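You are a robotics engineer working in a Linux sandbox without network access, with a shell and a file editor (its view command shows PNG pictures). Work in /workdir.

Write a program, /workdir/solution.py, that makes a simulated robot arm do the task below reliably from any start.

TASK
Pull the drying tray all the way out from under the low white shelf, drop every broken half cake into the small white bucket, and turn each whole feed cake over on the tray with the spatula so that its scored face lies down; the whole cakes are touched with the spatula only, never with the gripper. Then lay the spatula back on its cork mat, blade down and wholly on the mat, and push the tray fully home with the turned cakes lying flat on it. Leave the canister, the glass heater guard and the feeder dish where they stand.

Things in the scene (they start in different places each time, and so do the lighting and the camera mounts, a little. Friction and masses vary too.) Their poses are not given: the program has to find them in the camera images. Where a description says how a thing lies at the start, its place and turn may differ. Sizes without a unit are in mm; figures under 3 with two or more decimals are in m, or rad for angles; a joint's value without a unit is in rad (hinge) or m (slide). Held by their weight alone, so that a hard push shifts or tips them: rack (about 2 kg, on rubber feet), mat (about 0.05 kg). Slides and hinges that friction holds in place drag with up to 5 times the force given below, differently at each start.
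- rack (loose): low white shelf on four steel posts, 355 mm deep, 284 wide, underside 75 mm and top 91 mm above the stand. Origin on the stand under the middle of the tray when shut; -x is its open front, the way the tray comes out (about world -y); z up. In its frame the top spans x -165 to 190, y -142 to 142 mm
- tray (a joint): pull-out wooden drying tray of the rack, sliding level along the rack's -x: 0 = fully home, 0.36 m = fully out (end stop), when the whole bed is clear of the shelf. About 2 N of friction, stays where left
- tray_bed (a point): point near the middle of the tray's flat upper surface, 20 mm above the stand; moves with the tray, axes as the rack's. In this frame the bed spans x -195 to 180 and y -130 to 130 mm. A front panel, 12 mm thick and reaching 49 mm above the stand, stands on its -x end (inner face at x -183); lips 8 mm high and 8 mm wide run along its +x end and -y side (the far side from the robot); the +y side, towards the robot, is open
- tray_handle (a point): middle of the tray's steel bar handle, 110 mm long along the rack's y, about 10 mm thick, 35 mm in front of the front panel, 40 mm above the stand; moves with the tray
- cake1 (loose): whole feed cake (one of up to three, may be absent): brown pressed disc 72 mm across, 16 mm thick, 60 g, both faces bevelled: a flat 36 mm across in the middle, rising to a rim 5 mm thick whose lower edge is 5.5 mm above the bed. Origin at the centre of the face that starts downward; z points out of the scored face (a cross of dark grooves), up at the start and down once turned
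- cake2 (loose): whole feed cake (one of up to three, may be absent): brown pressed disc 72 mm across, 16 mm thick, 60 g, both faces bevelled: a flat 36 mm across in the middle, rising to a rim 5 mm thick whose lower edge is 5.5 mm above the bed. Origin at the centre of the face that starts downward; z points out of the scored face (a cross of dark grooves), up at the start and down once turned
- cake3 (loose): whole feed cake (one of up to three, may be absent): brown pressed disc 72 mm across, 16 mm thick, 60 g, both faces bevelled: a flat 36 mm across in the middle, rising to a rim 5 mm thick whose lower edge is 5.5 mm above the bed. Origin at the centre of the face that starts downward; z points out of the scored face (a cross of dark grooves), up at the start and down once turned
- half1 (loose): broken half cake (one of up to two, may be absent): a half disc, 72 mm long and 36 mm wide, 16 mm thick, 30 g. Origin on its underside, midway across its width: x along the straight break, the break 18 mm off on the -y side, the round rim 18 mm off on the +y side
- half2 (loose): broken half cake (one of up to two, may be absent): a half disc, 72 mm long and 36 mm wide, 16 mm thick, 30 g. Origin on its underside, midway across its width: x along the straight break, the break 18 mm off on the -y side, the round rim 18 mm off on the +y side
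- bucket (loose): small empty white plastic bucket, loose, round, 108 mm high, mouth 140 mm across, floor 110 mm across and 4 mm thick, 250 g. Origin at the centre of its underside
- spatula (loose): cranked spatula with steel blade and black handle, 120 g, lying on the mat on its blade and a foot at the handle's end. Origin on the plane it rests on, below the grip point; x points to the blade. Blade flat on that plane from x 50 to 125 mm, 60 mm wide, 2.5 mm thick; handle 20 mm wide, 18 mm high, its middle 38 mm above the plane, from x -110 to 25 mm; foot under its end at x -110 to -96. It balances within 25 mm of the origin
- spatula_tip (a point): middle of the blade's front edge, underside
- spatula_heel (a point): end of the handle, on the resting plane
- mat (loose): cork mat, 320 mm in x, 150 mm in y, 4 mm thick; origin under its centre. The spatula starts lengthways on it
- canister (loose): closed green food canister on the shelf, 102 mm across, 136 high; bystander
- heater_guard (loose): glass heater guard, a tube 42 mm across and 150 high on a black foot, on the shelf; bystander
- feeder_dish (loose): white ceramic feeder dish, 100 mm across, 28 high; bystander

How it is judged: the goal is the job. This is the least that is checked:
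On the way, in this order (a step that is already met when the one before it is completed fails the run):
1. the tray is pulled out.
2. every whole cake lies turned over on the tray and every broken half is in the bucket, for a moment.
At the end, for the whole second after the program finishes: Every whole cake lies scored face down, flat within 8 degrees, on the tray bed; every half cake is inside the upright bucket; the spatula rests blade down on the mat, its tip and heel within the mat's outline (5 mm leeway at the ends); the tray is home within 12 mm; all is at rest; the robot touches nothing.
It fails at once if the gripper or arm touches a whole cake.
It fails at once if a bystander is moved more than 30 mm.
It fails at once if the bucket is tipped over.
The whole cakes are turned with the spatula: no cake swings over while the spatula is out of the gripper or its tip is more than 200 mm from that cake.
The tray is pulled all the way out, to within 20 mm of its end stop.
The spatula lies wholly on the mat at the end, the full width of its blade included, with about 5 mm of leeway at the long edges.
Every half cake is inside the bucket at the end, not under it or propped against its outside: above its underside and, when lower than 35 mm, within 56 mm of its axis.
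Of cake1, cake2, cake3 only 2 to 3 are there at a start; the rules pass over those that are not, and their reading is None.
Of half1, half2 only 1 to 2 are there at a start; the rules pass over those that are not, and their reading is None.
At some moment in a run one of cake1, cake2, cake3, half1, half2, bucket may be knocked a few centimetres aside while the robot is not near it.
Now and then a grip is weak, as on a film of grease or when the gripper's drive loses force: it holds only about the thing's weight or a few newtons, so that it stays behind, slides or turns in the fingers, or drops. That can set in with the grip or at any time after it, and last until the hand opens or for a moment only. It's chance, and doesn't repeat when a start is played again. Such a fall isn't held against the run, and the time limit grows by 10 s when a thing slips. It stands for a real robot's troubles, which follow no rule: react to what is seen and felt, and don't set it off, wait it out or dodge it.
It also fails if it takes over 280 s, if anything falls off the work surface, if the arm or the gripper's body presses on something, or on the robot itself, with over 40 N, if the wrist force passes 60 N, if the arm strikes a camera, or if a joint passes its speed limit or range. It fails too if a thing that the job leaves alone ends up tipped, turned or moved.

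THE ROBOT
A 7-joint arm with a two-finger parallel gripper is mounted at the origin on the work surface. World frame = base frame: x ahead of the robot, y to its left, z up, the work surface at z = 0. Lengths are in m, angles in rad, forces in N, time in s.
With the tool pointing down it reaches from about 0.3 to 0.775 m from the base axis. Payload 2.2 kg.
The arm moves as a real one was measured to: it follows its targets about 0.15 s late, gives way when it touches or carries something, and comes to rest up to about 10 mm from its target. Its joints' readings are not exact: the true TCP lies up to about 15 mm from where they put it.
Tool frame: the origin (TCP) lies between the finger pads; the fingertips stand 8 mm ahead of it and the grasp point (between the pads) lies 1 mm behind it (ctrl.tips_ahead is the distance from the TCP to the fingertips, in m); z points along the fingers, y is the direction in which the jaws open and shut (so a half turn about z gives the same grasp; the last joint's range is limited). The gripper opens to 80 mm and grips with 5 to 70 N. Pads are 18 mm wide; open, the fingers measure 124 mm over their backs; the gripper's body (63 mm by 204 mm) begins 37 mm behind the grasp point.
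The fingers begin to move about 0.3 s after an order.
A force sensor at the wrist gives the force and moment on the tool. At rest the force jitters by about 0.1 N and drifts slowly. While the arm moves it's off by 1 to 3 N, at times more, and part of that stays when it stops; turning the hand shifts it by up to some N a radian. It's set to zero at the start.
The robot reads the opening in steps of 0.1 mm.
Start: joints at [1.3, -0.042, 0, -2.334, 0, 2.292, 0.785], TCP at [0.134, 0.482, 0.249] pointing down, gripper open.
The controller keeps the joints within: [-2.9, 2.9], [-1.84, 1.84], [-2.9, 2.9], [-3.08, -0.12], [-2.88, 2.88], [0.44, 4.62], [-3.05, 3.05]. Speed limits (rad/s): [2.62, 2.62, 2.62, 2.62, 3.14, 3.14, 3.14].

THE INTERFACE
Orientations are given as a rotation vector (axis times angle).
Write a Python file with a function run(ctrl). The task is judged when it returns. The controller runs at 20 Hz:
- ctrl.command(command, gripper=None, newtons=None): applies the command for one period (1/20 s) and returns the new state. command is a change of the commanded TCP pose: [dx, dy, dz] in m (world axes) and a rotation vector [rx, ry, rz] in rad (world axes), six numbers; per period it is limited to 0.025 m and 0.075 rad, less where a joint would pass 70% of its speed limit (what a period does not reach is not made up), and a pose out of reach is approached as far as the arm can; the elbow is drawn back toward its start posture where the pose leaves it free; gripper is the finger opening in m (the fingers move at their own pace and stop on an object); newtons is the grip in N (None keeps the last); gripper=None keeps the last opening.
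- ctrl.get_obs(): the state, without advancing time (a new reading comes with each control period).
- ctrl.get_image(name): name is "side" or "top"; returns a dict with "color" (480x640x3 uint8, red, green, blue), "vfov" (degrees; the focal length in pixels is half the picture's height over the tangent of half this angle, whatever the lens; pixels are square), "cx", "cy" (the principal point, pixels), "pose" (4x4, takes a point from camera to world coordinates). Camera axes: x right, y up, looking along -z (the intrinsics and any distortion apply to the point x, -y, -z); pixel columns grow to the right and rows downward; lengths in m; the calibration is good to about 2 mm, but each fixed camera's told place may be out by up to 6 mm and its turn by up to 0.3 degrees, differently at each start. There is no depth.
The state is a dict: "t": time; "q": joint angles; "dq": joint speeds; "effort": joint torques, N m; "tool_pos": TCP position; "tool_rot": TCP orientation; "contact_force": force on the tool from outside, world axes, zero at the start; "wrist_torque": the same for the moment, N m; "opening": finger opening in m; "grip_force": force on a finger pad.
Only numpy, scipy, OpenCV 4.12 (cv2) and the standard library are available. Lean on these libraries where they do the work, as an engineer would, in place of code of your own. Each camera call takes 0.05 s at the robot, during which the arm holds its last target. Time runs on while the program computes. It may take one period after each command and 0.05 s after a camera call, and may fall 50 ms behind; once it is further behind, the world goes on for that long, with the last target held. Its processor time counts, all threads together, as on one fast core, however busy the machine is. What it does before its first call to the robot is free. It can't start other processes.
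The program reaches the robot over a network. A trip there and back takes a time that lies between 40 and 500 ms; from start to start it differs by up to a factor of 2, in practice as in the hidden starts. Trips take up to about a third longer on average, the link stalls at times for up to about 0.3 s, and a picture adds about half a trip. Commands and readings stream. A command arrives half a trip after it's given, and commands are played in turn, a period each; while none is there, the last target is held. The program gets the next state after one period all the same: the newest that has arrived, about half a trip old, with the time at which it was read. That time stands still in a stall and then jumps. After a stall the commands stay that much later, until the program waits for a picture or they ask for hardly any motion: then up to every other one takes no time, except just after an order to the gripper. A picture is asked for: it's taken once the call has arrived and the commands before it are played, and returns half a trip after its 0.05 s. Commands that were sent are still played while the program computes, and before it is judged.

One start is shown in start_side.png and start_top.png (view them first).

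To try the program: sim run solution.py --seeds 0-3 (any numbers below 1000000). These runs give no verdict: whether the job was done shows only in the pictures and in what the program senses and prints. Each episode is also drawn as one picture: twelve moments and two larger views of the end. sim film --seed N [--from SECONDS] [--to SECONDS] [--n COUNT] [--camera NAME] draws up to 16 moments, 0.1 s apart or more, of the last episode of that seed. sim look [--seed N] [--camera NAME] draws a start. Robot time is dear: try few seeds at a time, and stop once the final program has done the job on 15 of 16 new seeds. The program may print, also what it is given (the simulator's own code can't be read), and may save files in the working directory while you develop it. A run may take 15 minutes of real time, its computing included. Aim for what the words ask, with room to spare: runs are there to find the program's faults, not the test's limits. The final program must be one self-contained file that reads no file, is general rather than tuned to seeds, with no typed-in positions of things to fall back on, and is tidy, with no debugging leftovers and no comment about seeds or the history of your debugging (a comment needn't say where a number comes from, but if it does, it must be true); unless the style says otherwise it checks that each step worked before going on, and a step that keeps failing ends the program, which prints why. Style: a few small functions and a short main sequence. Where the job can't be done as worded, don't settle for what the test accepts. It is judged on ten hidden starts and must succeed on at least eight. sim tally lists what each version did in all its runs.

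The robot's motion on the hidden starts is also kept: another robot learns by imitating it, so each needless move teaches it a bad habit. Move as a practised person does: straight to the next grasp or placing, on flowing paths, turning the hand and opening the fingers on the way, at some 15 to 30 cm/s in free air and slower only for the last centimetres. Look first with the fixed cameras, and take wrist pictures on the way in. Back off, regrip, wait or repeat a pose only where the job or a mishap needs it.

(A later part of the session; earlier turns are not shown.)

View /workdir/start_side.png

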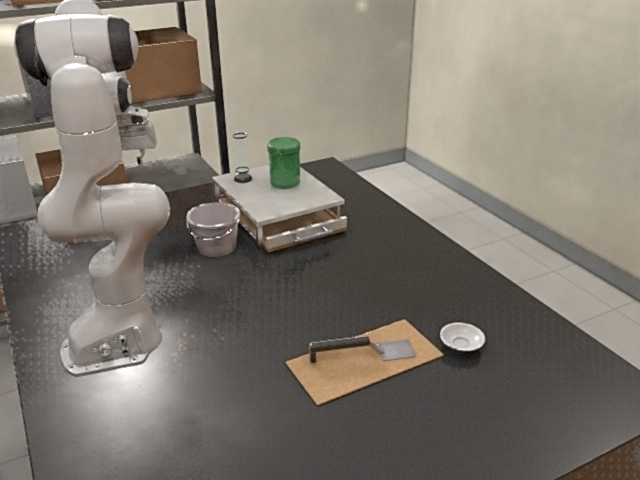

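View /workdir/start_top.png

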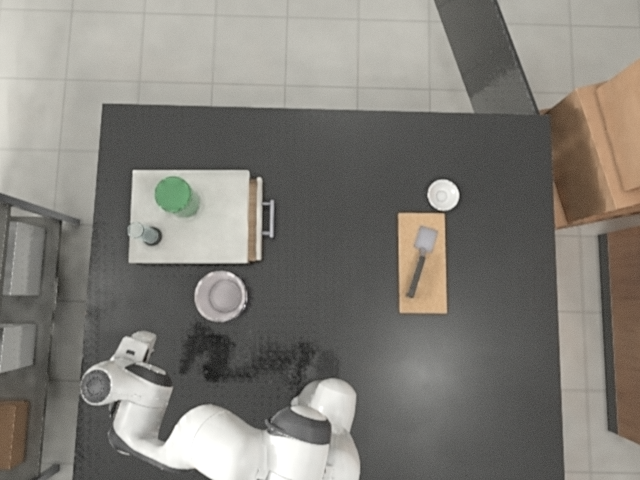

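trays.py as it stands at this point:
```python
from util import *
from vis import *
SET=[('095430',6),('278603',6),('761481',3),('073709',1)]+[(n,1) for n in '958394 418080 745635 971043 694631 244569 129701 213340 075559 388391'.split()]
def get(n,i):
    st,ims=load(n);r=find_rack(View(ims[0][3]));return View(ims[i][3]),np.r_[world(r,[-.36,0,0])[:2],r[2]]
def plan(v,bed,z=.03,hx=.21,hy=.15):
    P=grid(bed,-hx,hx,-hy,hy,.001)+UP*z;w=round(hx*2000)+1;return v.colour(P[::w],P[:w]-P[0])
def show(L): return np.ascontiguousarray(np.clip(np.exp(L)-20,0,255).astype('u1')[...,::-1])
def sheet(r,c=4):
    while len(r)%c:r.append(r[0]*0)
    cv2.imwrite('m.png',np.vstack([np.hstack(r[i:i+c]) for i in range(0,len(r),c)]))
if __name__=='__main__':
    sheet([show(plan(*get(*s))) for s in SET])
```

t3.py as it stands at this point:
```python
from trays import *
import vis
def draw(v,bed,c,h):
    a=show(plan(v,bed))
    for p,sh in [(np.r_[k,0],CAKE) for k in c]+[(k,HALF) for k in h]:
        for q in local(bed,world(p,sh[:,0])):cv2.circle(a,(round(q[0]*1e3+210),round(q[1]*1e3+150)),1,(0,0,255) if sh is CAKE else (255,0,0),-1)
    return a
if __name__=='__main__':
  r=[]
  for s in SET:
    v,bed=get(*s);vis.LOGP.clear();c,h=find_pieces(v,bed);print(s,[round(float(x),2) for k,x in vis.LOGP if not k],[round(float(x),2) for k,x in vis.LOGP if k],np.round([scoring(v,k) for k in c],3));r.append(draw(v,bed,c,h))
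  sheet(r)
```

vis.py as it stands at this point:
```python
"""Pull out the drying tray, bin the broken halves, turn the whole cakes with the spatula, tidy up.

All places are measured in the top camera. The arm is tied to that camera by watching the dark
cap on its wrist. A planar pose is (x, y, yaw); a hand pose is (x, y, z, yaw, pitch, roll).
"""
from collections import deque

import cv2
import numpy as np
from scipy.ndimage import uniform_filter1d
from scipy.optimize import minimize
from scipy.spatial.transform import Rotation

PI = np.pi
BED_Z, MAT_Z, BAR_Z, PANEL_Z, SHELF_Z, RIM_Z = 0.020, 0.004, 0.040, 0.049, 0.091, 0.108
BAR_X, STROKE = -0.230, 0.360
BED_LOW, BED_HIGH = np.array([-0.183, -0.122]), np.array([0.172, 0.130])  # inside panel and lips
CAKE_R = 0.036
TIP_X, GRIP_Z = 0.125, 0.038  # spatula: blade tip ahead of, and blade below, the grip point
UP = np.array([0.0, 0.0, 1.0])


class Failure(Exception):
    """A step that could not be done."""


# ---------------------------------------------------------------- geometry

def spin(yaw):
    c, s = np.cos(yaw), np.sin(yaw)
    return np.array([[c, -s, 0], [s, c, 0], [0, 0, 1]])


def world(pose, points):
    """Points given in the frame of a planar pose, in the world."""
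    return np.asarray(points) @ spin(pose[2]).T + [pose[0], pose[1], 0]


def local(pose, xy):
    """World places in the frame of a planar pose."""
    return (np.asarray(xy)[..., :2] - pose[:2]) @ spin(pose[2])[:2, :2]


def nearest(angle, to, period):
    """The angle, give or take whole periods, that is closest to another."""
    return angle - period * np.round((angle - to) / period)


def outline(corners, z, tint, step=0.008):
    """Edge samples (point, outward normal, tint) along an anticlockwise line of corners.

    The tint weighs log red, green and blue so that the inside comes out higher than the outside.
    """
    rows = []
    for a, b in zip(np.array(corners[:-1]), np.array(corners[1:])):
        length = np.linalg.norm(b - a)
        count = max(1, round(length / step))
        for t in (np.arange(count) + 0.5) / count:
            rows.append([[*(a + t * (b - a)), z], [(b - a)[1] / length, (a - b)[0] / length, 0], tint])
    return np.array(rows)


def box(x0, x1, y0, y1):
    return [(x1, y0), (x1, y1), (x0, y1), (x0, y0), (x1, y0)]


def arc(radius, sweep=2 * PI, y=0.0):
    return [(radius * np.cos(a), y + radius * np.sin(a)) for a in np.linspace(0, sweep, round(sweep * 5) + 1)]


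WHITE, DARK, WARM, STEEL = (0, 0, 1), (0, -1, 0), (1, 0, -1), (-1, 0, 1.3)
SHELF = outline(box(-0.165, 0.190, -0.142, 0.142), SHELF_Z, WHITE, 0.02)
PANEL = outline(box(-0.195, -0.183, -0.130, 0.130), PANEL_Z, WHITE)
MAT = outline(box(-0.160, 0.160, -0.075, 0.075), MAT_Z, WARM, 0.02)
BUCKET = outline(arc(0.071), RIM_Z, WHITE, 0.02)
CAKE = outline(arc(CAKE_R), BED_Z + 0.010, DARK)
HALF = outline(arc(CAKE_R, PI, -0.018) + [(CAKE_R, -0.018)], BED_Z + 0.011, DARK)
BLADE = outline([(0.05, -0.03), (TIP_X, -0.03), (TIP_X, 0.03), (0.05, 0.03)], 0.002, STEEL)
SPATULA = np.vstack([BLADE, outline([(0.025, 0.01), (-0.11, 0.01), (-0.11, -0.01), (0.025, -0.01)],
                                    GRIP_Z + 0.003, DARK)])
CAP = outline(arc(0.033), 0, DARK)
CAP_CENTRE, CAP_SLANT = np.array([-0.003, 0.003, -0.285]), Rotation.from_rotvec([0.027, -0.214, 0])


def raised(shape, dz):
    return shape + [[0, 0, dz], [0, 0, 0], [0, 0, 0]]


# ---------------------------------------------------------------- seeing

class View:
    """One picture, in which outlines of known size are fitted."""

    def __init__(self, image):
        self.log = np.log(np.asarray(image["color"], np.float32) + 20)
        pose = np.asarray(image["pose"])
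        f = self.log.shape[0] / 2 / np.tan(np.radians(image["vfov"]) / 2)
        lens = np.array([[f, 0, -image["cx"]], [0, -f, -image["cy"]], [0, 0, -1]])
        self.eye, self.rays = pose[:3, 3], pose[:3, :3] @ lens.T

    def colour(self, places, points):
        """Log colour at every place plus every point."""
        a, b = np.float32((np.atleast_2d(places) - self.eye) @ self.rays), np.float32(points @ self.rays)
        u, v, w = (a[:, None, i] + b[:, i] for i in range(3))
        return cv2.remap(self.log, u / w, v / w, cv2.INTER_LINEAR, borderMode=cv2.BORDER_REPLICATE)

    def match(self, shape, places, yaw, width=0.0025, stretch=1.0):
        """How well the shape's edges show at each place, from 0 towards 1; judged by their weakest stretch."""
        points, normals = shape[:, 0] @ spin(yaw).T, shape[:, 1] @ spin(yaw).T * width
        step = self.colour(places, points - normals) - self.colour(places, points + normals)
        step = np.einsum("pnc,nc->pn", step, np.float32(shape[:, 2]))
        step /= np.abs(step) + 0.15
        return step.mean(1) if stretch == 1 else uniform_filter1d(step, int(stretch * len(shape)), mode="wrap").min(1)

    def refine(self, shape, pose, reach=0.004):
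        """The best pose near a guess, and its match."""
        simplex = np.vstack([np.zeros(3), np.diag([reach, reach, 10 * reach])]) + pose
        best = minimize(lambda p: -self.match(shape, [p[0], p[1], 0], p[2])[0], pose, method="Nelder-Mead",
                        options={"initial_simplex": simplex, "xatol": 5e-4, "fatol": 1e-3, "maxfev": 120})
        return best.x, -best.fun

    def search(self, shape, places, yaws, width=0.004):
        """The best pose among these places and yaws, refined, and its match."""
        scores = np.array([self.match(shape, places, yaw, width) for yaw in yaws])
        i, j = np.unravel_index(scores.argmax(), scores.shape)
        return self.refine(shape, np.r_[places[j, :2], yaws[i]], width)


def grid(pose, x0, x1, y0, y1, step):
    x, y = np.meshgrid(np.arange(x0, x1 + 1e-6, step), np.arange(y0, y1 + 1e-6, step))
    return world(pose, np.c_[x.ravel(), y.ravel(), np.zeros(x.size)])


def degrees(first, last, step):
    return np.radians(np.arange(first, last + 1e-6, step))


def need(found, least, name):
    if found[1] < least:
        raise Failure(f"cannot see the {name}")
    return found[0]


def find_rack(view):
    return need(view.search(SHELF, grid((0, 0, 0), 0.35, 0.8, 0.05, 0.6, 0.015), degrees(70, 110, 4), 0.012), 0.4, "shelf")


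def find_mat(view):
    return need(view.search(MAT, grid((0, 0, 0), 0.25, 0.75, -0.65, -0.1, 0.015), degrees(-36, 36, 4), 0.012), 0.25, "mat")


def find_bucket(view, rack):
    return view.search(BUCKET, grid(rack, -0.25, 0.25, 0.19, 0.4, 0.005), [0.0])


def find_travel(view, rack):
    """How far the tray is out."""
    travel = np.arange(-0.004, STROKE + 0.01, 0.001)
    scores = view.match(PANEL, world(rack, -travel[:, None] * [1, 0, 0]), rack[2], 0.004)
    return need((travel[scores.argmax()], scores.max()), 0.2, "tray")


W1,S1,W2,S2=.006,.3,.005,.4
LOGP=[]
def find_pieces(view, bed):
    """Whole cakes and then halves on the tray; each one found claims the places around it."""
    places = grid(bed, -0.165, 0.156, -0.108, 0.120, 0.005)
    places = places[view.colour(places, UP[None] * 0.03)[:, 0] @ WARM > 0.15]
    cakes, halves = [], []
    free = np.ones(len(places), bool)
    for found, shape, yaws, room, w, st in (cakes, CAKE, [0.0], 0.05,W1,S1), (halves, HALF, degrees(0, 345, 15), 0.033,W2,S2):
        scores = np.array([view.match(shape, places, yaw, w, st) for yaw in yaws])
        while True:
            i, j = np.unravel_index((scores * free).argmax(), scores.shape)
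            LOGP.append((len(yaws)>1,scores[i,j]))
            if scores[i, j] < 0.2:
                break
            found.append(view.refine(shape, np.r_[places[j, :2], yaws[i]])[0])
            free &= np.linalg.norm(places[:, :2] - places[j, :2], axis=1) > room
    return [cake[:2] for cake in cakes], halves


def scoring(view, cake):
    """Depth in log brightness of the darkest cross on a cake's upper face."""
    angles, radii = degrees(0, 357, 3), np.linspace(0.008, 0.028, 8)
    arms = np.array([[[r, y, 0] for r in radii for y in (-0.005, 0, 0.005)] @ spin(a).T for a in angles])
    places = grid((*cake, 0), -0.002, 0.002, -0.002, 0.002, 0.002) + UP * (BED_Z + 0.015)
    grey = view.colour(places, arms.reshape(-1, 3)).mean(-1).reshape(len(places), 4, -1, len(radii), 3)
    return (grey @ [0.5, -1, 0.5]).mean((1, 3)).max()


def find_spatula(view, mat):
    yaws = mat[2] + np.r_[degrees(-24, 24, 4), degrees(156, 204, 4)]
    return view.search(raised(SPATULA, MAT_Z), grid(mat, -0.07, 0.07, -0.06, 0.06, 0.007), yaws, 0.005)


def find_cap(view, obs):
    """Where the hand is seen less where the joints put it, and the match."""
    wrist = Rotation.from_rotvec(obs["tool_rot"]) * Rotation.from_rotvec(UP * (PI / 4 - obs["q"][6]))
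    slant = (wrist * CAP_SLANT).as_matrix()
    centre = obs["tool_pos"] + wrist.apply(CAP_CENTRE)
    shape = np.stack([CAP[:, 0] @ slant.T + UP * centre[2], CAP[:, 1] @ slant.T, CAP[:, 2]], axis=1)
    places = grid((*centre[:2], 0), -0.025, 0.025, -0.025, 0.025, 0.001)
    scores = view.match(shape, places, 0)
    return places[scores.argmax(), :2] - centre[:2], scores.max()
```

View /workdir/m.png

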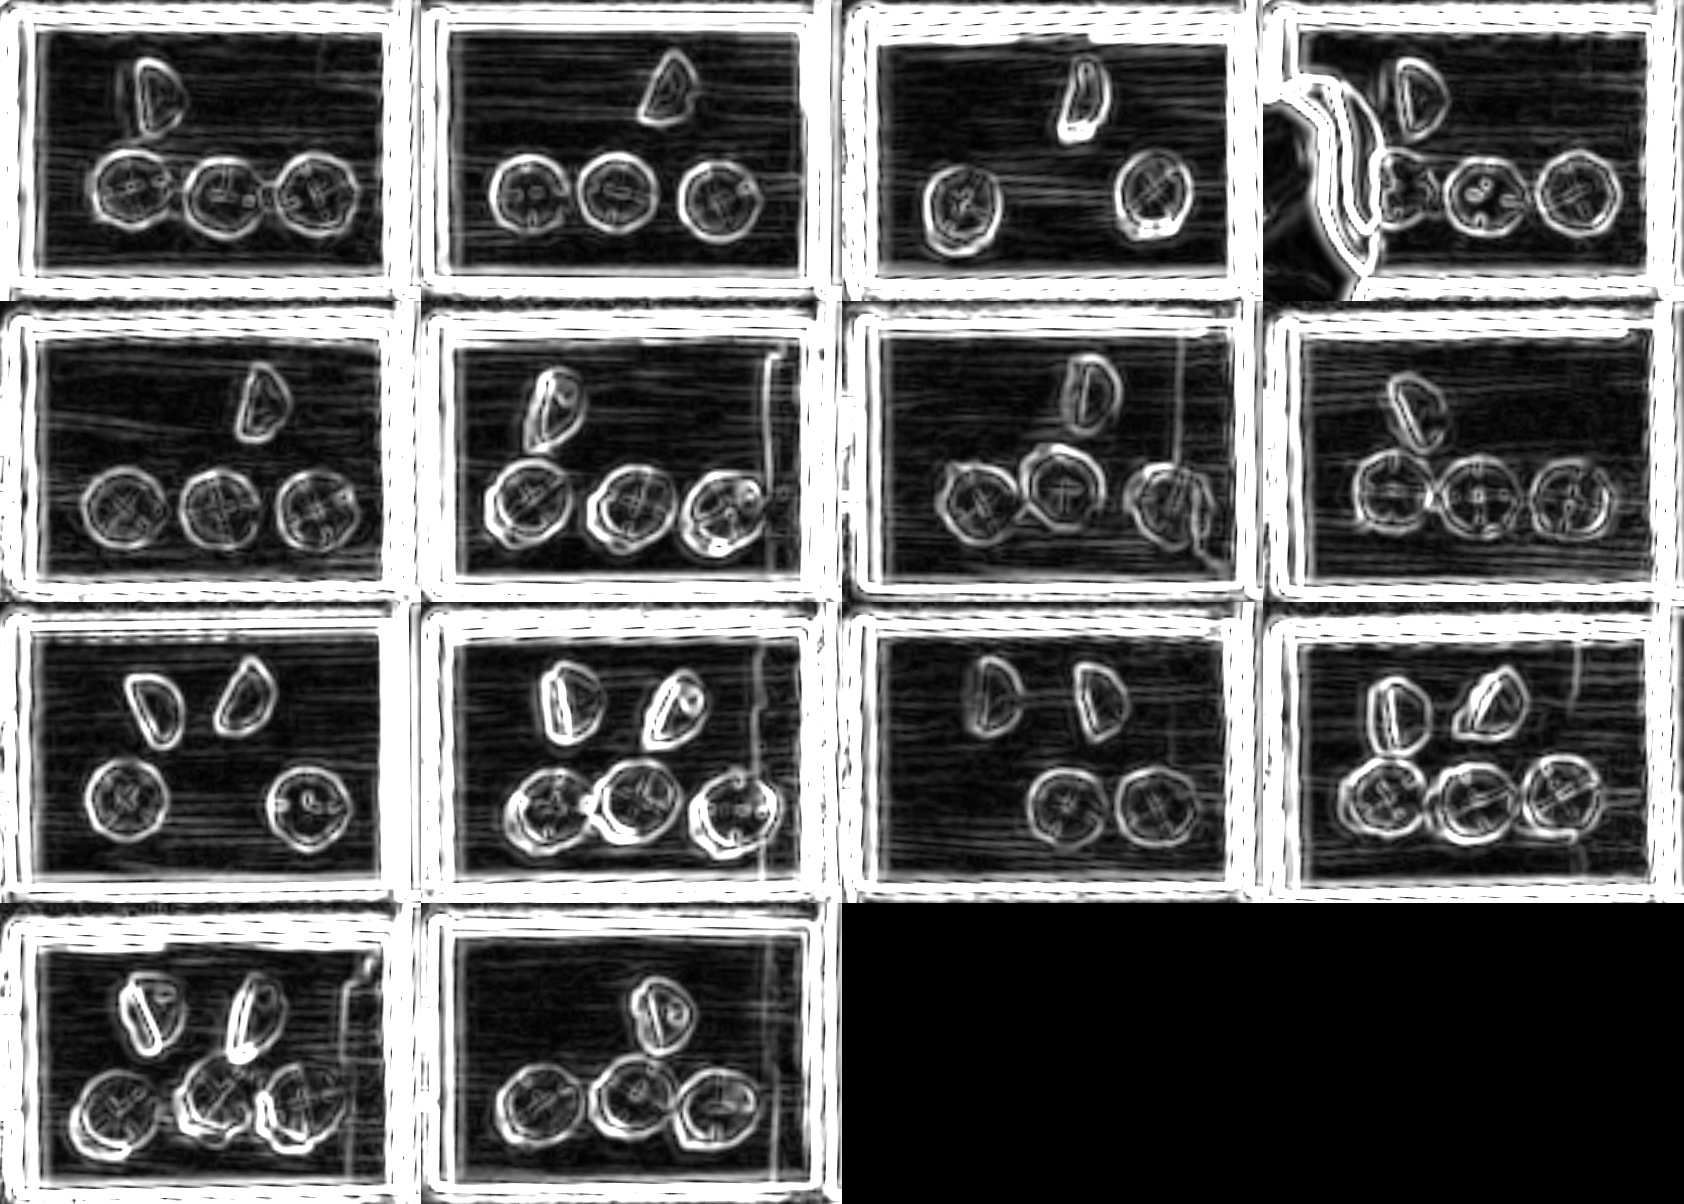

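```bash
cd /workdir; cat > t4.py <<'E'
from trays import *
import sys,time
from t3 import draw
STEP=.0015
def kernel(shape,yaw,f):
    p=shape[:,0]@spin(yaw).T;n=shape[:,1]@spin(yaw).T;k=np.zeros((61,61),complex)
    ij=np.round(p[:,1::-1]/STEP).astype(int)+30;np.add.at(k,tuple(ij.T),f(n[:,0]+1j*n[:,1])/len(p));return k
def corr(Z,k): return cv2.filter2D(Z.real.astype('f4'),-1,k.real.astype('f4'))+cv2.filter2D(Z.imag.astype('f4'),-1,k.imag.astype('f4'))
C=outline(arc(.036),0,DARK,.002);H=outline(arc(.0355,PI,-.018)+[(.0355,-.018)],0,DARK,.002)
def pieces(v,bed,g0,pol,s1,hp,wb):
    x=np.arange(-.21,.21,STEP);y=np.arange(-.15,.15,STEP)
    L=v.colour(world(bed,np.c_[0*y,y,0*y+.031]),np.c_[x,0*x,0*x]@spin(bed[2]).T).mean(-1)
    B=cv2.GaussianBlur(L,(0,0),s1)-hp*cv2.GaussianBlur(L,(0,0),5);gy,gx=np.gradient(B);g=(gx+1j*gy)/(STEP*1000)
    u=g/np.sqrt(abs(g)**2+g0**2)
    M=[(C,0)]+[(H,a) for a in degrees(0,350,10)]
    S=np.array([(1-pol)*corr(u*u,kernel(s,a,lambda n:n*n))+pol*corr(u,kernel(s,a,lambda n:n)) for s,a in M])
    X,Y=np.meshgrid(x,y);S*=(abs(X+.005)<.16)&(Y>-.106)&(Y<.115);S[0]*=wb
    out=[]
    for _ in range(7):
        k,i,j=np.unravel_index(S.argmax(),S.shape);d=np.hypot(X-x[j],Y-y[i])
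        out.append((k>0,np.r_[world(bed,[x[j],y[i],0])[:2],M[k][1]+bed[2]],S[k,i,j],(S[0] if k else S[1:].max(0))[d<.03].max()))
        S[0,d<(.045 if k else .06)]=0;S[1:,d<(.033 if k else .048)]=0
    return out
N=[(3,1),(3,1),(2,1),(3,1),(3,1),(3,1),(3,1),(3,1),(2,2),(3,2),(2,2),(3,2),(3,2),(3,1)]
if __name__=='__main__':
  D=[get(*s) for s in SET]
  for par in [(g0,pol,s1,hp,1.1) for g0 in(.004,.008) for pol in(0,.3,.6) for s1 in(1.2,) for hp in (0,.8,1)]:
    ok=0;lo=[];hi=[];mg=[]
    for i,((v,bed),n) in enumerate(zip(D,N)):
        if i==3:continue
        o=pieces(v,bed,*par);m=sum(n);good=all(k==(local(bed,p)[1]<-.01) for k,p,*_ in o[:m]) and sum(k for k,*_ in o[:m])==n[1]
        ok+=good;lo.append(o[m-1][2]);hi.append(o[m][2]);mg.append(min(a[2]-a[3] for a in o[:m]))
    print(par,ok,'true min',np.sort(lo)[:3],'false max',np.sort(hi)[-3:],'margin',np.sort(mg)[:3])
E
python3 t4.py
```

```text
(0.004, 0, 1.2, 0, 1.1) 11 true min [0.589 0.662 0.664] false max [0.615 0.62  0.632] margin [0.002 0.025 0.041]
(0.004, 0, 1.2, 0.8, 1.1) 10 true min [0.592 0.615 0.637] false max [0.566 0.612 0.66 ] margin [0.014 0.03  0.032]
(0.004, 0, 1.2, 1, 1.1) 11 true min [0.584 0.597 0.603] false max [0.587 0.608 0.656] margin [0.008 0.036 0.047]
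(0.004, 0.3, 1.2, 0, 1.1) 4 true min [0.537 0.564 0.626] false max [0.584 0.631 0.635] margin [0.001 0.002 0.008]
(0.004, 0.3, 1.2, 0.8, 1.1) 6 true min [0.517 0.521 0.538] false max [0.581 0.582 0.61 ] margin [0.014 0.015 0.021]
(0.004, 0.3, 1.2, 1, 1.1) 7 true min [0.505 0.511 0.512] false max [0.57  0.572 0.605] margin [0.011 0.017 0.026]
(0.004, 0.6, 1.2, 0, 1.1) 3 true min [0.629 0.631 0.678] false max [0.624 0.681 0.697] margin [0.005 0.017 0.02 ]
(0.004, 0.6, 1.2, 0.8, 1.1) 3 true min [0.553 0.559 0.56 ] false max [0.597 0.597 0.656] margin [0.006 0.009 0.016]
(0.004, 0.6, 1.2, 1, 1.1) 3 true min [0.497 0.548 0.558] false max [0.598 0.613 0.621] margin [0.002 0.012 0.02 ]
(0.008, 0, 1.2, 0, 1.1) 11 true min [0.549 0.552 0.583] false max [0.54  0.566 0.588] margin [0.004 0.032 0.032]
(0.008, 0, 1.2, 0.8, 1.1) 12 true min [0.486 0.492 0.495] false max [0.509 0.536 0.562] margin [0.008 0.009 0.022]
(0.008, 0, 1.2, 1, 1.1) 10 true min [0.454 0.466 0.472] false max [0.496 0.539 0.549] margin [0.019 0.025 0.038]
(0.008, 0.3, 1.2, 0, 1.1) 6 true min [0.459 0.545 0.584] false max [0.529 0.563 0.582] margin [0.001 0.003 0.005]
(0.008, 0.3, 1.2, 0.8, 1.1) 7 true min [0.439 0.461 0.469] false max [0.504 0.507 0.552] margin [0.015 0.022 0.023]
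(0.008, 0.3, 1.2, 1, 1.1) 7 true min [0.42  0.446 0.449] false max [0.488 0.493 0.536] margin [0.001 0.019 0.021]
(0.008, 0.6, 1.2, 0, 1.1) 4 true min [0.568 0.602 0.607] false max [0.587 0.645 0.653] margin [0.    0.001 0.002]
(0.008, 0.6, 1.2, 0.8, 1.1) 4 true min [0.48  0.486 0.505] false max [0.528 0.53  0.586] margin [0.002 0.004 0.005]
(0.008, 0.6, 1.2, 1, 1.1) 3 true min [0.457 0.464 0.472] false max [0.519 0.523 0.555] margin [0.001 0.007 0.014]
```

```bash
cd /workdir; cat > t5.py <<'E'
from t4 import *
from scipy.ndimage import maximum_filter
def maps(v,bed,g0=.006,s1=1.2,hp=.8,harm=(2,4),wb=0.):
    x=np.arange(-.21,.21,STEP);y=np.arange(-.15,.15,STEP)
    L3=v.colour(world(bed,np.c_[0*y,y,0*y+.031]),np.c_[x,0*x,0*x]@spin(bed[2]).T);L=L3.mean(-1)
    B=cv2.GaussianBlur(L,(0,0),s1)-hp*cv2.GaussianBlur(L,(0,0),5);gy,gx=np.gradient(B);g=(gx+1j*gy)/(STEP*1000)
    u=g/(abs(g)+1e-9);m=abs(g)**2/(abs(g)**2+g0**2)
    return x,y,L3,lambda s,a:sum(corr(m*u**h,kernel(s,a,lambda n:n**h)) for h in harm)/len(harm)
if __name__=='__main__':
  D=[get(*s) for s in SET]
  for par in [dict(g0=g0,harm=h,hp=hp,s1=s1) for g0 in(.003,.006) for h in((2,),(2,4),(2,4,6)) for hp in(0,.9) for s1 in(1,1.8)]:
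    T=[];F=[]
    for i,((v,bed),n) in enumerate(zip(D,N)):
        if i==3:continue
        x,y,L,f=maps(v,bed,**par);S=f(C,0);X,Y=np.meshgrid(x,y);S*=(abs(X+.005)<.16)&(Y>-.106)&(Y<.115)
        for _ in range(n[0]):
            a=np.unravel_index((S*(Y>0)).argmax(),S.shape);T.append(S[a]);S[np.hypot(X-X[a],Y-Y[a])<.05]=0
        F.append(S.max())
    print(par,np.sort(T)[:5],np.sort(F)[-5:])
E
python3 t5.py
```

```text
{'g0': 0.003, 'harm': (2,), 'hp': 0, 's1': 1} [0.529 0.614 0.641 0.675 0.686] [0.577 0.584 0.594 0.698 0.747]
{'g0': 0.003, 'harm': (2,), 'hp': 0, 's1': 1.8} [0.547 0.561 0.594 0.652 0.654] [0.659 0.669 0.706 0.755 0.771]
{'g0': 0.003, 'harm': (2,), 'hp': 0.9, 's1': 1} [0.516 0.588 0.594 0.623 0.633] [0.55  0.581 0.581 0.633 0.726]
{'g0': 0.003, 'harm': (2,), 'hp': 0.9, 's1': 1.8} [0.482 0.594 0.615 0.617 0.622] [0.525 0.578 0.608 0.63  0.725]
{'g0': 0.003, 'harm': (2, 4), 'hp': 0, 's1': 1} [0.412 0.471 0.499 0.545 0.548] [0.455 0.473 0.516 0.563 0.615]
{'g0': 0.003, 'harm': (2, 4), 'hp': 0, 's1': 1.8} [0.412 0.424 0.475 0.536 0.537] [0.487 0.506 0.53  0.564 0.642]
{'g0': 0.003, 'harm': (2, 4), 'hp': 0.9, 's1': 1} [0.386 0.433 0.451 0.473 0.487] [0.457 0.463 0.473 0.491 0.575]
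{'g0': 0.003, 'harm': (2, 4), 'hp': 0.9, 's1': 1.8} [0.348 0.456 0.476 0.504 0.522] [0.443 0.458 0.459 0.51  0.602]
{'g0': 0.003, 'harm': (2, 4, 6), 'hp': 0, 's1': 1} [0.338 0.35  0.394 0.439 0.448] [0.38  0.416 0.44  0.465 0.521]
{'g0': 0.003, 'harm': (2, 4, 6), 'hp': 0, 's1': 1.8} [0.301 0.356 0.37  0.441 0.463] [0.411 0.413 0.448 0.464 0.553]
{'g0': 0.003, 'harm': (2, 4, 6), 'hp': 0.9, 's1': 1} [0.302 0.356 0.359 0.385 0.385] [0.36  0.4   0.4   0.409 0.467]
{'g0': 0.003, 'harm': (2, 4, 6), 'hp': 0.9, 's1': 1.8} [0.28  0.374 0.385 0.389 0.415] [0.354 0.391 0.392 0.444 0.5  ]
{'g0': 0.006, 'harm': (2,), 'hp': 0, 's1': 1} [0.506 0.577 0.597 0.637 0.645] [0.528 0.532 0.553 0.653 0.674]
{'g0': 0.006, 'harm': (2,), 'hp': 0, 's1': 1.8} [0.509 0.527 0.527 0.607 0.615] [0.559 0.58  0.61  0.684 0.699]
{'g0': 0.006, 'harm': (2,), 'hp': 0.9, 's1': 1} [0.482 0.497 0.504 0.538 0.552] [0.48  0.494 0.494 0.549 0.646]
{'g0': 0.006, 'harm': (2,), 'hp': 0.9, 's1': 1.8} [0.43  0.469 0.475 0.506 0.519] [0.438 0.461 0.465 0.516 0.616]
{'g0': 0.006, 'harm': (2, 4), 'hp': 0, 's1': 1} [0.393 0.442 0.475 0.515 0.517] [0.443 0.445 0.482 0.544 0.55 ]
{'g0': 0.006, 'harm': (2, 4), 'hp': 0, 's1': 1.8} [0.371 0.395 0.449 0.507 0.511] [0.433 0.459 0.494 0.543 0.57 ]
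{'g0': 0.006, 'harm': (2, 4), 'hp': 0.9, 's1': 1} [0.364 0.377 0.387 0.419 0.425] [0.398 0.412 0.42  0.424 0.513]
{'g0': 0.006, 'harm': (2, 4), 'hp': 0.9, 's1': 1.8} [0.315 0.362 0.376 0.412 0.416] [0.374 0.38  0.383 0.412 0.512]
{'g0': 0.006, 'harm': (2, 4, 6), 'hp': 0, 's1': 1} [0.321 0.33  0.375 0.417 0.425] [0.369 0.404 0.426 0.433 0.465]
{'g0': 0.006, 'harm': (2, 4, 6), 'hp': 0, 's1': 1.8} [0.276 0.331 0.349 0.42  0.437] [0.382 0.4   0.431 0.439 0.487]
{'g0': 0.006, 'harm': (2, 4, 6), 'hp': 0.9, 's1': 1} [0.283 0.315 0.317 0.33  0.345] [0.324 0.356 0.358 0.362 0.422]
{'g0': 0.006, 'harm': (2, 4, 6), 'hp': 0.9, 's1': 1.8} [0.257 0.304 0.307 0.311 0.348] [0.299 0.331 0.341 0.362 0.431]
```

```bash
cd /workdir; cat > t6.py <<'E'
from trays import *
ST=.002
def dark(v,bed,wb=.0):
    x=np.arange(-.172,.168,ST);y=np.arange(-.114,.124,ST)
    L3=v.colour(world(bed,np.c_[0*y,y,0*y+.028]),np.c_[x,0*x,0*x]@spin(bed[2]).T);I=np.exp(L3)-20
    L=cv2.GaussianBlur(np.log(np.maximum(I[...,0]+I[...,1]-wb*I[...,2],10)),(0,0),1)
    k=cv2.getStructuringElement(cv2.MORPH_ELLIPSE,(51,51))
    p=cv2.copyMakeBorder(cv2.GaussianBlur(L,(0,0),2),50,50,50,50,cv2.BORDER_REPLICATE)
    bg=cv2.morphologyEx(p,cv2.MORPH_CLOSE,k)[50:-50,50:-50]
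    return bg-L
if __name__=='__main__':
  r=[]
  for wb in(0,1.5):
    for s in SET:
        D=dark(*get(*s),wb);a=cv2.applyColorMap(np.clip(D*500,0,255).astype('u1'),cv2.COLORMAP_TURBO);r.append(cv2.resize(a,None,fx=2.2,fy=2.2))
    r.append(r[0]*0)
  sheet(r,5)
E
python3 t6.py
```

View /workdir/m.png

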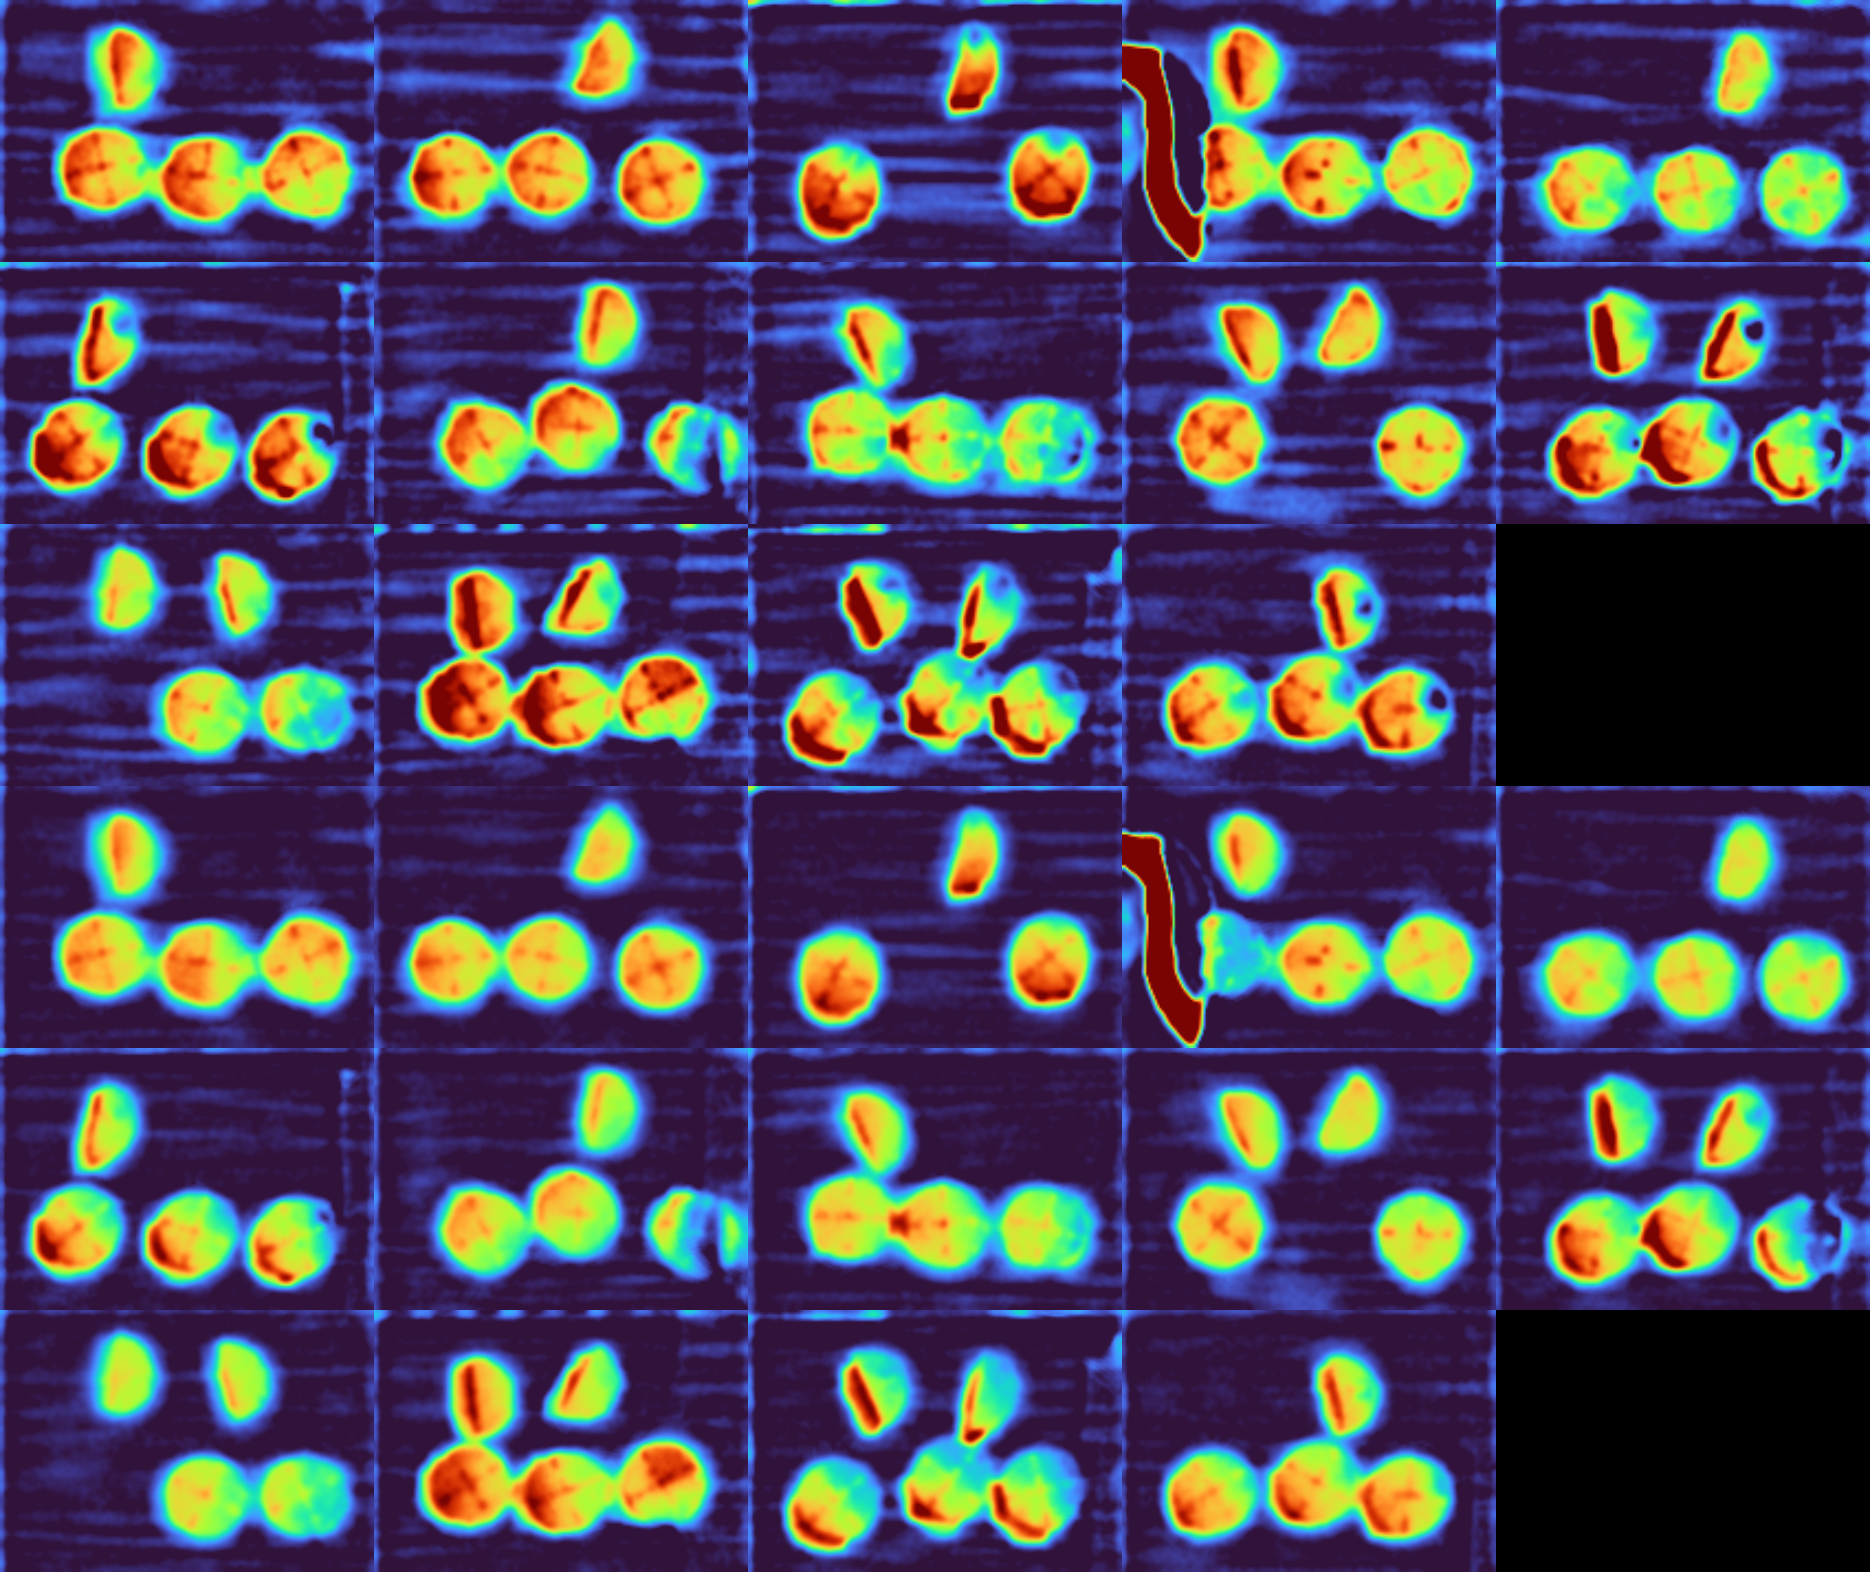

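```bash
cd /workdir; python3 - <<'E'
s=open('vis.py').read()
s=s.replace('width=0.0025, stretch=1.0):','width=0.0025):').replace("from 0 towards 1; judged by their weakest stretch.","from 0 (not at all) towards 1.")
a=s.index("        step /= np.abs");b=s.index("    def refine")
s=s[:a]+"        return np.mean(step / (np.abs(step) + 0.15), axis=1)\n\n"+s[b:]
s=s.replace("from scipy.ndimage import uniform_filter1d\n","")
a=s.index('W1,S1');b=s.index('def scoring')
s=s[:a]+'''LOGP=[]
CELL = 0.002


def stencil(shape, yaw):
    """Filter kernels for a shape: its area, and the doubled angle of its edge normals."""
    cells = np.round(shape[:, 0] @ spin(yaw).T / CELL)[:, :2].astype(np.int32) + 22
    area, edges = np.zeros((45, 45), np.float32), np.zeros((45, 45), complex)
    cv2.fillConvexPoly(area, cv2.convexHull(cells), 1)
    np.add.at(edges, (cells[:, 1], cells[:, 0]), (shape[:, 1] @ spin(yaw).T @ [1, 1j, 0]) ** 2 / len(shape))
    return area / area.sum(), edges


def find_pieces(view, bed):
    """Whole cakes (x, y) and halves (x, y, yaw) on the tray.

    Patches darker than the wood tell which is which by their size. As shadows are dark too,
    the sharp edges then tell where each piece lies.
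    """
    xs, ys = np.arange(-0.180, 0.170, CELL), np.arange(-0.118, 0.126, CELL)
    log = view.colour(world(bed, np.outer(ys, [0, 1, 0]) + UP * (BED_Z + 0.011)), np.outer(xs, spin(bed[2])[:, 0]))
    matt = cv2.GaussianBlur(np.log(np.maximum(np.exp(log) @ np.float32([1, 1, -1.5]), 10)), (0, 0), 1)
    warm = log @ WARM > 0.15
    matt = np.where(warm, matt - np.percentile(matt, 85, axis=0), 0)  # the shelf's shadow is a strip across the tray
    wood = cv2.morphologyEx(cv2.blur(matt, (5, 5)), cv2.MORPH_CLOSE, np.ones((51, 51)))
    dark = np.clip((wood - matt - 0.06) / 0.1, 0, 1)
    slope = np.gradient(cv2.GaussianBlur(log.mean(-1), (0, 0), 0.8))
    edge = (slope[1] + 1j * slope[0]) ** 2
    edge /= np.abs(edge) + 0.012 ** 2
    x, y = np.meshgrid(xs, ys)
    found = [], []
    for pieces, shape, yaws, room in (found[0], CAKE, [0.0], 0.043), (found[1], HALF, degrees(0, 350, 10), 0.03):
        kernels = [stencil(shape, yaw) for yaw in yaws]
        sharp = None
        while True:
            fill = np.array([cv2.filter2D(dark, -1, area, borderType=cv2.BORDER_CONSTANT) for area, _ in kernels])
            LOGP.append((len(yaws)>1,fill.max()))
            if fill.max() < 0.78:
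                break
            if sharp is None:
                sharp = np.array([cv2.filter2D(edge.real, -1, k.real) + cv2.filter2D(edge.imag, -1, k.imag) for _, k in kernels])
            _, i, j = np.unravel_index(fill.argmax(), fill.shape)
            near = np.hypot(x - xs[j], y - ys[i]) < 0.02
            k, i, j = np.unravel_index(((fill + sharp) * near).argmax(), fill.shape)
            pieces.append(np.r_[world(bed, [xs[j], ys[i], 0])[:2], bed[2] + yaws[k]])
            dark[np.hypot(x - xs[j], y - ys[i]) < (0.037 if shape is CAKE else .03)] = 0
    return [cake[:2] for cake in found[0]], found[1]


'''+s[b:]
s=s.replace("BED_Z + 0.010, DARK)","BED_Z + 0.010, DARK, 0.003)").replace("BED_Z + 0.011, DARK)","BED_Z + 0.011, DARK, 0.003)")
open('vis.py','w').write(s)
E
time python3 t3.py
```

View /workdir/m.png

```text
('095430', 6) [1.0, 1.0, 1.0, 0.82, 0.35] [0.6] [0.039 0.038 0.04  0.021]
('278603', 6) [1.0, 1.0, 1.0, 0.72] [1.0, 0.41] [0.036 0.041 0.042]
('761481', 3) [1.0, 1.0, 0.66] [1.0, 0.51] [0.044 0.054]
('073709', 1) [1.0, 1.0, 0.92, 0.91, 0.31] [0.53] [0.038 0.059 0.026 0.02 ]
('958394', 1) [1.0, 1.0, 1.0, 0.78] [1.0, 0.39] [0.04  0.047 0.051]
('418080', 1) [1.0, 1.0, 1.0, 0.74] [1.0, 0.59] [0.049 0.04  0.056]
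('745635', 1) [1.0, 1.0, 0.96, 0.79, 0.3] [0.55] [0.034 0.032 0.015 0.021]
('971043', 1) [1.0, 1.0, 1.0, 0.8, 0.33] [0.54] [0.03  0.049 0.045 0.031]
('694631', 1) [1.0, 1.0, 0.73] [1.0, 1.0, 0.33] [0.051 0.046]
('244569', 1) [1.0, 1.0, 0.99, 0.82, 0.76] [1.0, 0.57] [0.046 0.054 0.06  0.041]
('129701', 1) [1.0, 1.0, 0.77] [1.0, 1.0, 0.4] [0.029 0.035]
('213340', 1) [1.0, 1.0, 1.0, 0.89, 0.74] [1.0, 0.56] [0.065 0.062 0.056 0.027]
('075559', 1) [1.0, 1.0, 0.99, 0.75] [0.97, 0.91, 0.69] [0.056 0.034 0.052]
('388391', 1) [1.0, 1.0, 1.0, 0.78] [1.0, 0.59] [0.037 0.034 0.037]

real	0m4.390s
user	0m8.925s
sys	0m0.208s
```

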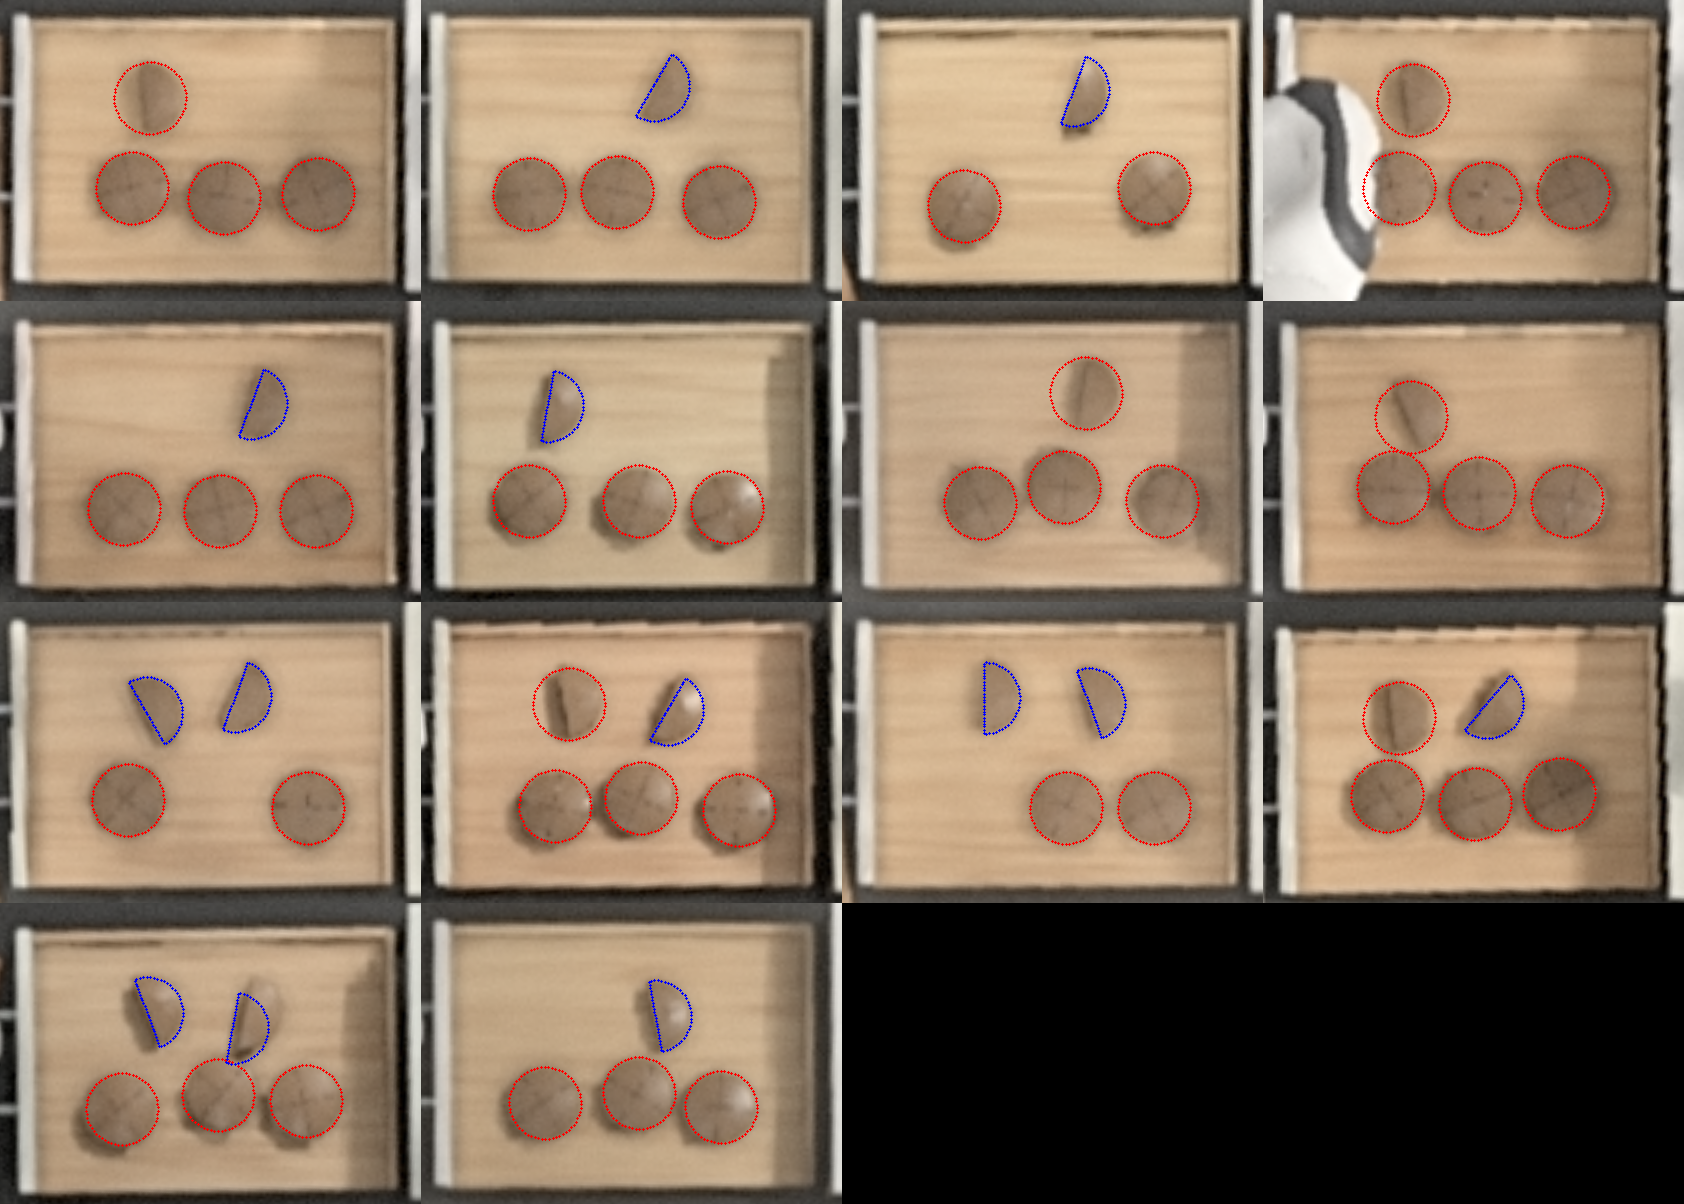

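```bash
cd /workdir; python3 - <<'E'
s=open('vis.py').read()
a=s.index('LOGP=[]');b=s.index('def scoring')
s=s[:a]+'''LOGP=[]
CELL = 0.002
PAR=dict(lo=.1,span=.1,r=19,th=.85,w=.6,g0=.012)


def stencil(shape, yaw):
    """A template of three layers: the shape's area, and the doubled angle of its edge normals."""
    cells = np.round(shape[:, 0] @ spin(yaw).T / CELL)[:, :2].astype(np.int32) + 20
    area, edge = np.zeros((41, 41)), np.zeros((41, 41), complex)
    cv2.fillConvexPoly(area, cv2.convexHull(cells), 1)
    np.add.at(edge, (cells[:, 1], cells[:, 0]), (shape[:, 1] @ spin(yaw).T @ [1, 1j, 0]) ** 2 / len(shape))
    return np.float32(np.dstack([PAR['w'] * area / area.sum(), edge.real, edge.imag]))


def tray_layers(view, bed, xs, ys):
    """The bed from above: where it is darker than its wood, and the doubled angle of its sharp edges."""
    log = view.colour(world(bed, np.outer(ys, [0, 1, 0]) + UP * (BED_Z + 0.011)), np.outer(xs, spin(bed[2])[:, 0]))
    matt = cv2.GaussianBlur(np.log(np.maximum(np.exp(log) @ np.float32([1, 1, -1.5]), 10)), (0, 0), 1)
    matt = np.where(log @ WARM > 0.15, matt - np.percentile(matt, 85, axis=0), 0)  # evens out the shelf's shadow
    wood = cv2.morphologyEx(cv2.blur(matt, (5, 5)), cv2.MORPH_CLOSE, np.ones((51, 51)))
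    down, across = np.gradient(cv2.GaussianBlur(log.mean(-1), (0, 0), 0.8))
    edge = (across + 1j * down) ** 2 / (across ** 2 + down ** 2 + PAR['g0'] ** 2)
    return np.float32(np.dstack([np.clip((wood - matt - PAR['lo']) / PAR['span'], 0, 1), edge.real, edge.imag]))


def find_pieces(view, bed):
    """Whole cakes (x, y) and halves (x, y, yaw) on the tray.

    The size of a dark patch tells which it is. As shadows are dark too, sharp edges tell its exact place.
    """
    xs, ys = np.arange(-0.182, 0.172, CELL), np.arange(-0.120, 0.128, CELL)
    layers = np.pad(tray_layers(view, bed, xs, ys), [(30, 30), (30, 30), (0, 0)])
    dark, cakes, halves = layers[30:-30, 30:-30, 0].copy(), [], []
    for pieces, shape, yaws, radius in (cakes, CAKE, [0.0], PAR['r']), (halves, HALF, degrees(0, 352, 8), 10):
        probe = cv2.getStructuringElement(cv2.MORPH_ELLIPSE, (2 * radius + 1,) * 2)
        while len(pieces) < 4:
            _, fill, _, (j, i) = cv2.minMaxLoc(cv2.filter2D(dark, -1, probe / probe.sum(), borderType=cv2.BORDER_CONSTANT))
            LOGP.append((len(yaws)>1,fill))
            if fill < (PAR['th'] if len(yaws)==1 else .7):
                break
            fits = np.array([cv2.matchTemplate(layers[i:i + 61, j:j + 61], stencil(shape, yaw), cv2.TM_CCORR) for yaw in yaws])
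            k, di, dj = np.unravel_index(fits.argmax(), fits.shape) - np.array([0, 10, 10])
            pieces.append(np.r_[world(bed, [xs[j] + dj * CELL, ys[i] + di * CELL, 0])[:2], bed[2] + yaws[k]])
            cv2.circle(dark, (j + dj, i + di), 19 if shape is CAKE else 16, 0, -1)
    return [cake[:2] for cake in cakes], halves


'''+s[b:]
s=s.replace("PI = np.pi\n","cv2.setNumThreads(1)\n\nPI = np.pi\n")
open('vis.py','w').write(s)
E
cat > t7.py <<'E'
from t4 import *
import vis
D=[get(*s) for s in SET]
for lo,span in((.06,.1),(.1,.06),(.1,.1),(.08,.16),(.14,.06)):
  for r in(17,19,21):
    vis.PAR.update(lo=lo,span=span,r=r,th=0);T=[];F=[]
    for i,((v,bed),n) in enumerate(zip(D,N)):
        if i==3:continue
        vis.LOGP.clear();find_pieces(v,bed);T.append(vis.LOGP[n[0]-1][1]);F.append(vis.LOGP[n[0]][1])
    print(lo,span,r,np.sort(T)[:4],np.sort(F)[-4:])
E
python3 t7.py
```

```text
0.06 0.1 17 [0.978 0.999 1.    1.   ] [0.849 0.87  0.878 0.932]
0.06 0.1 19 [0.963 0.979 0.985 0.987] [0.752 0.767 0.768 0.836]
0.06 0.1 21 [0.923 0.93  0.935 0.937] [0.64  0.649 0.656 0.726]
0.1 0.06 17 [0.965 0.998 1.    1.   ] [0.812 0.824 0.845 0.912]
0.1 0.06 19 [0.944 0.97  0.976 0.983] [0.707 0.712 0.721 0.808]
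0.1 0.06 21 [0.884 0.901 0.912 0.913] [0.594 0.595 0.602 0.692]
0.1 0.1 17 [0.924 0.979 0.993 0.998] [0.761 0.762 0.767 0.886]
0.1 0.1 19 [0.899 0.931 0.946 0.967] [0.649 0.65  0.659 0.775]
0.1 0.1 21 [0.836 0.839 0.872 0.874] [0.536 0.54  0.556 0.66 ]
0.08 0.16 17 [0.89  0.954 0.978 0.981] [0.716 0.721 0.727 0.867]
0.08 0.16 19 [0.857 0.891 0.922 0.932] [0.606 0.615 0.629 0.758]
0.08 0.16 21 [0.792 0.81  0.828 0.841] [0.507 0.514 0.531 0.645]
0.14 0.06 17 [0.889 0.966 0.988 0.997] [0.708 0.712 0.724 0.862]
0.14 0.06 19 [0.859 0.894 0.925 0.946] [0.588 0.599 0.613 0.747]
0.14 0.06 21 [0.781 0.787 0.823 0.836] [0.491 0.493 0.511 0.629]
```

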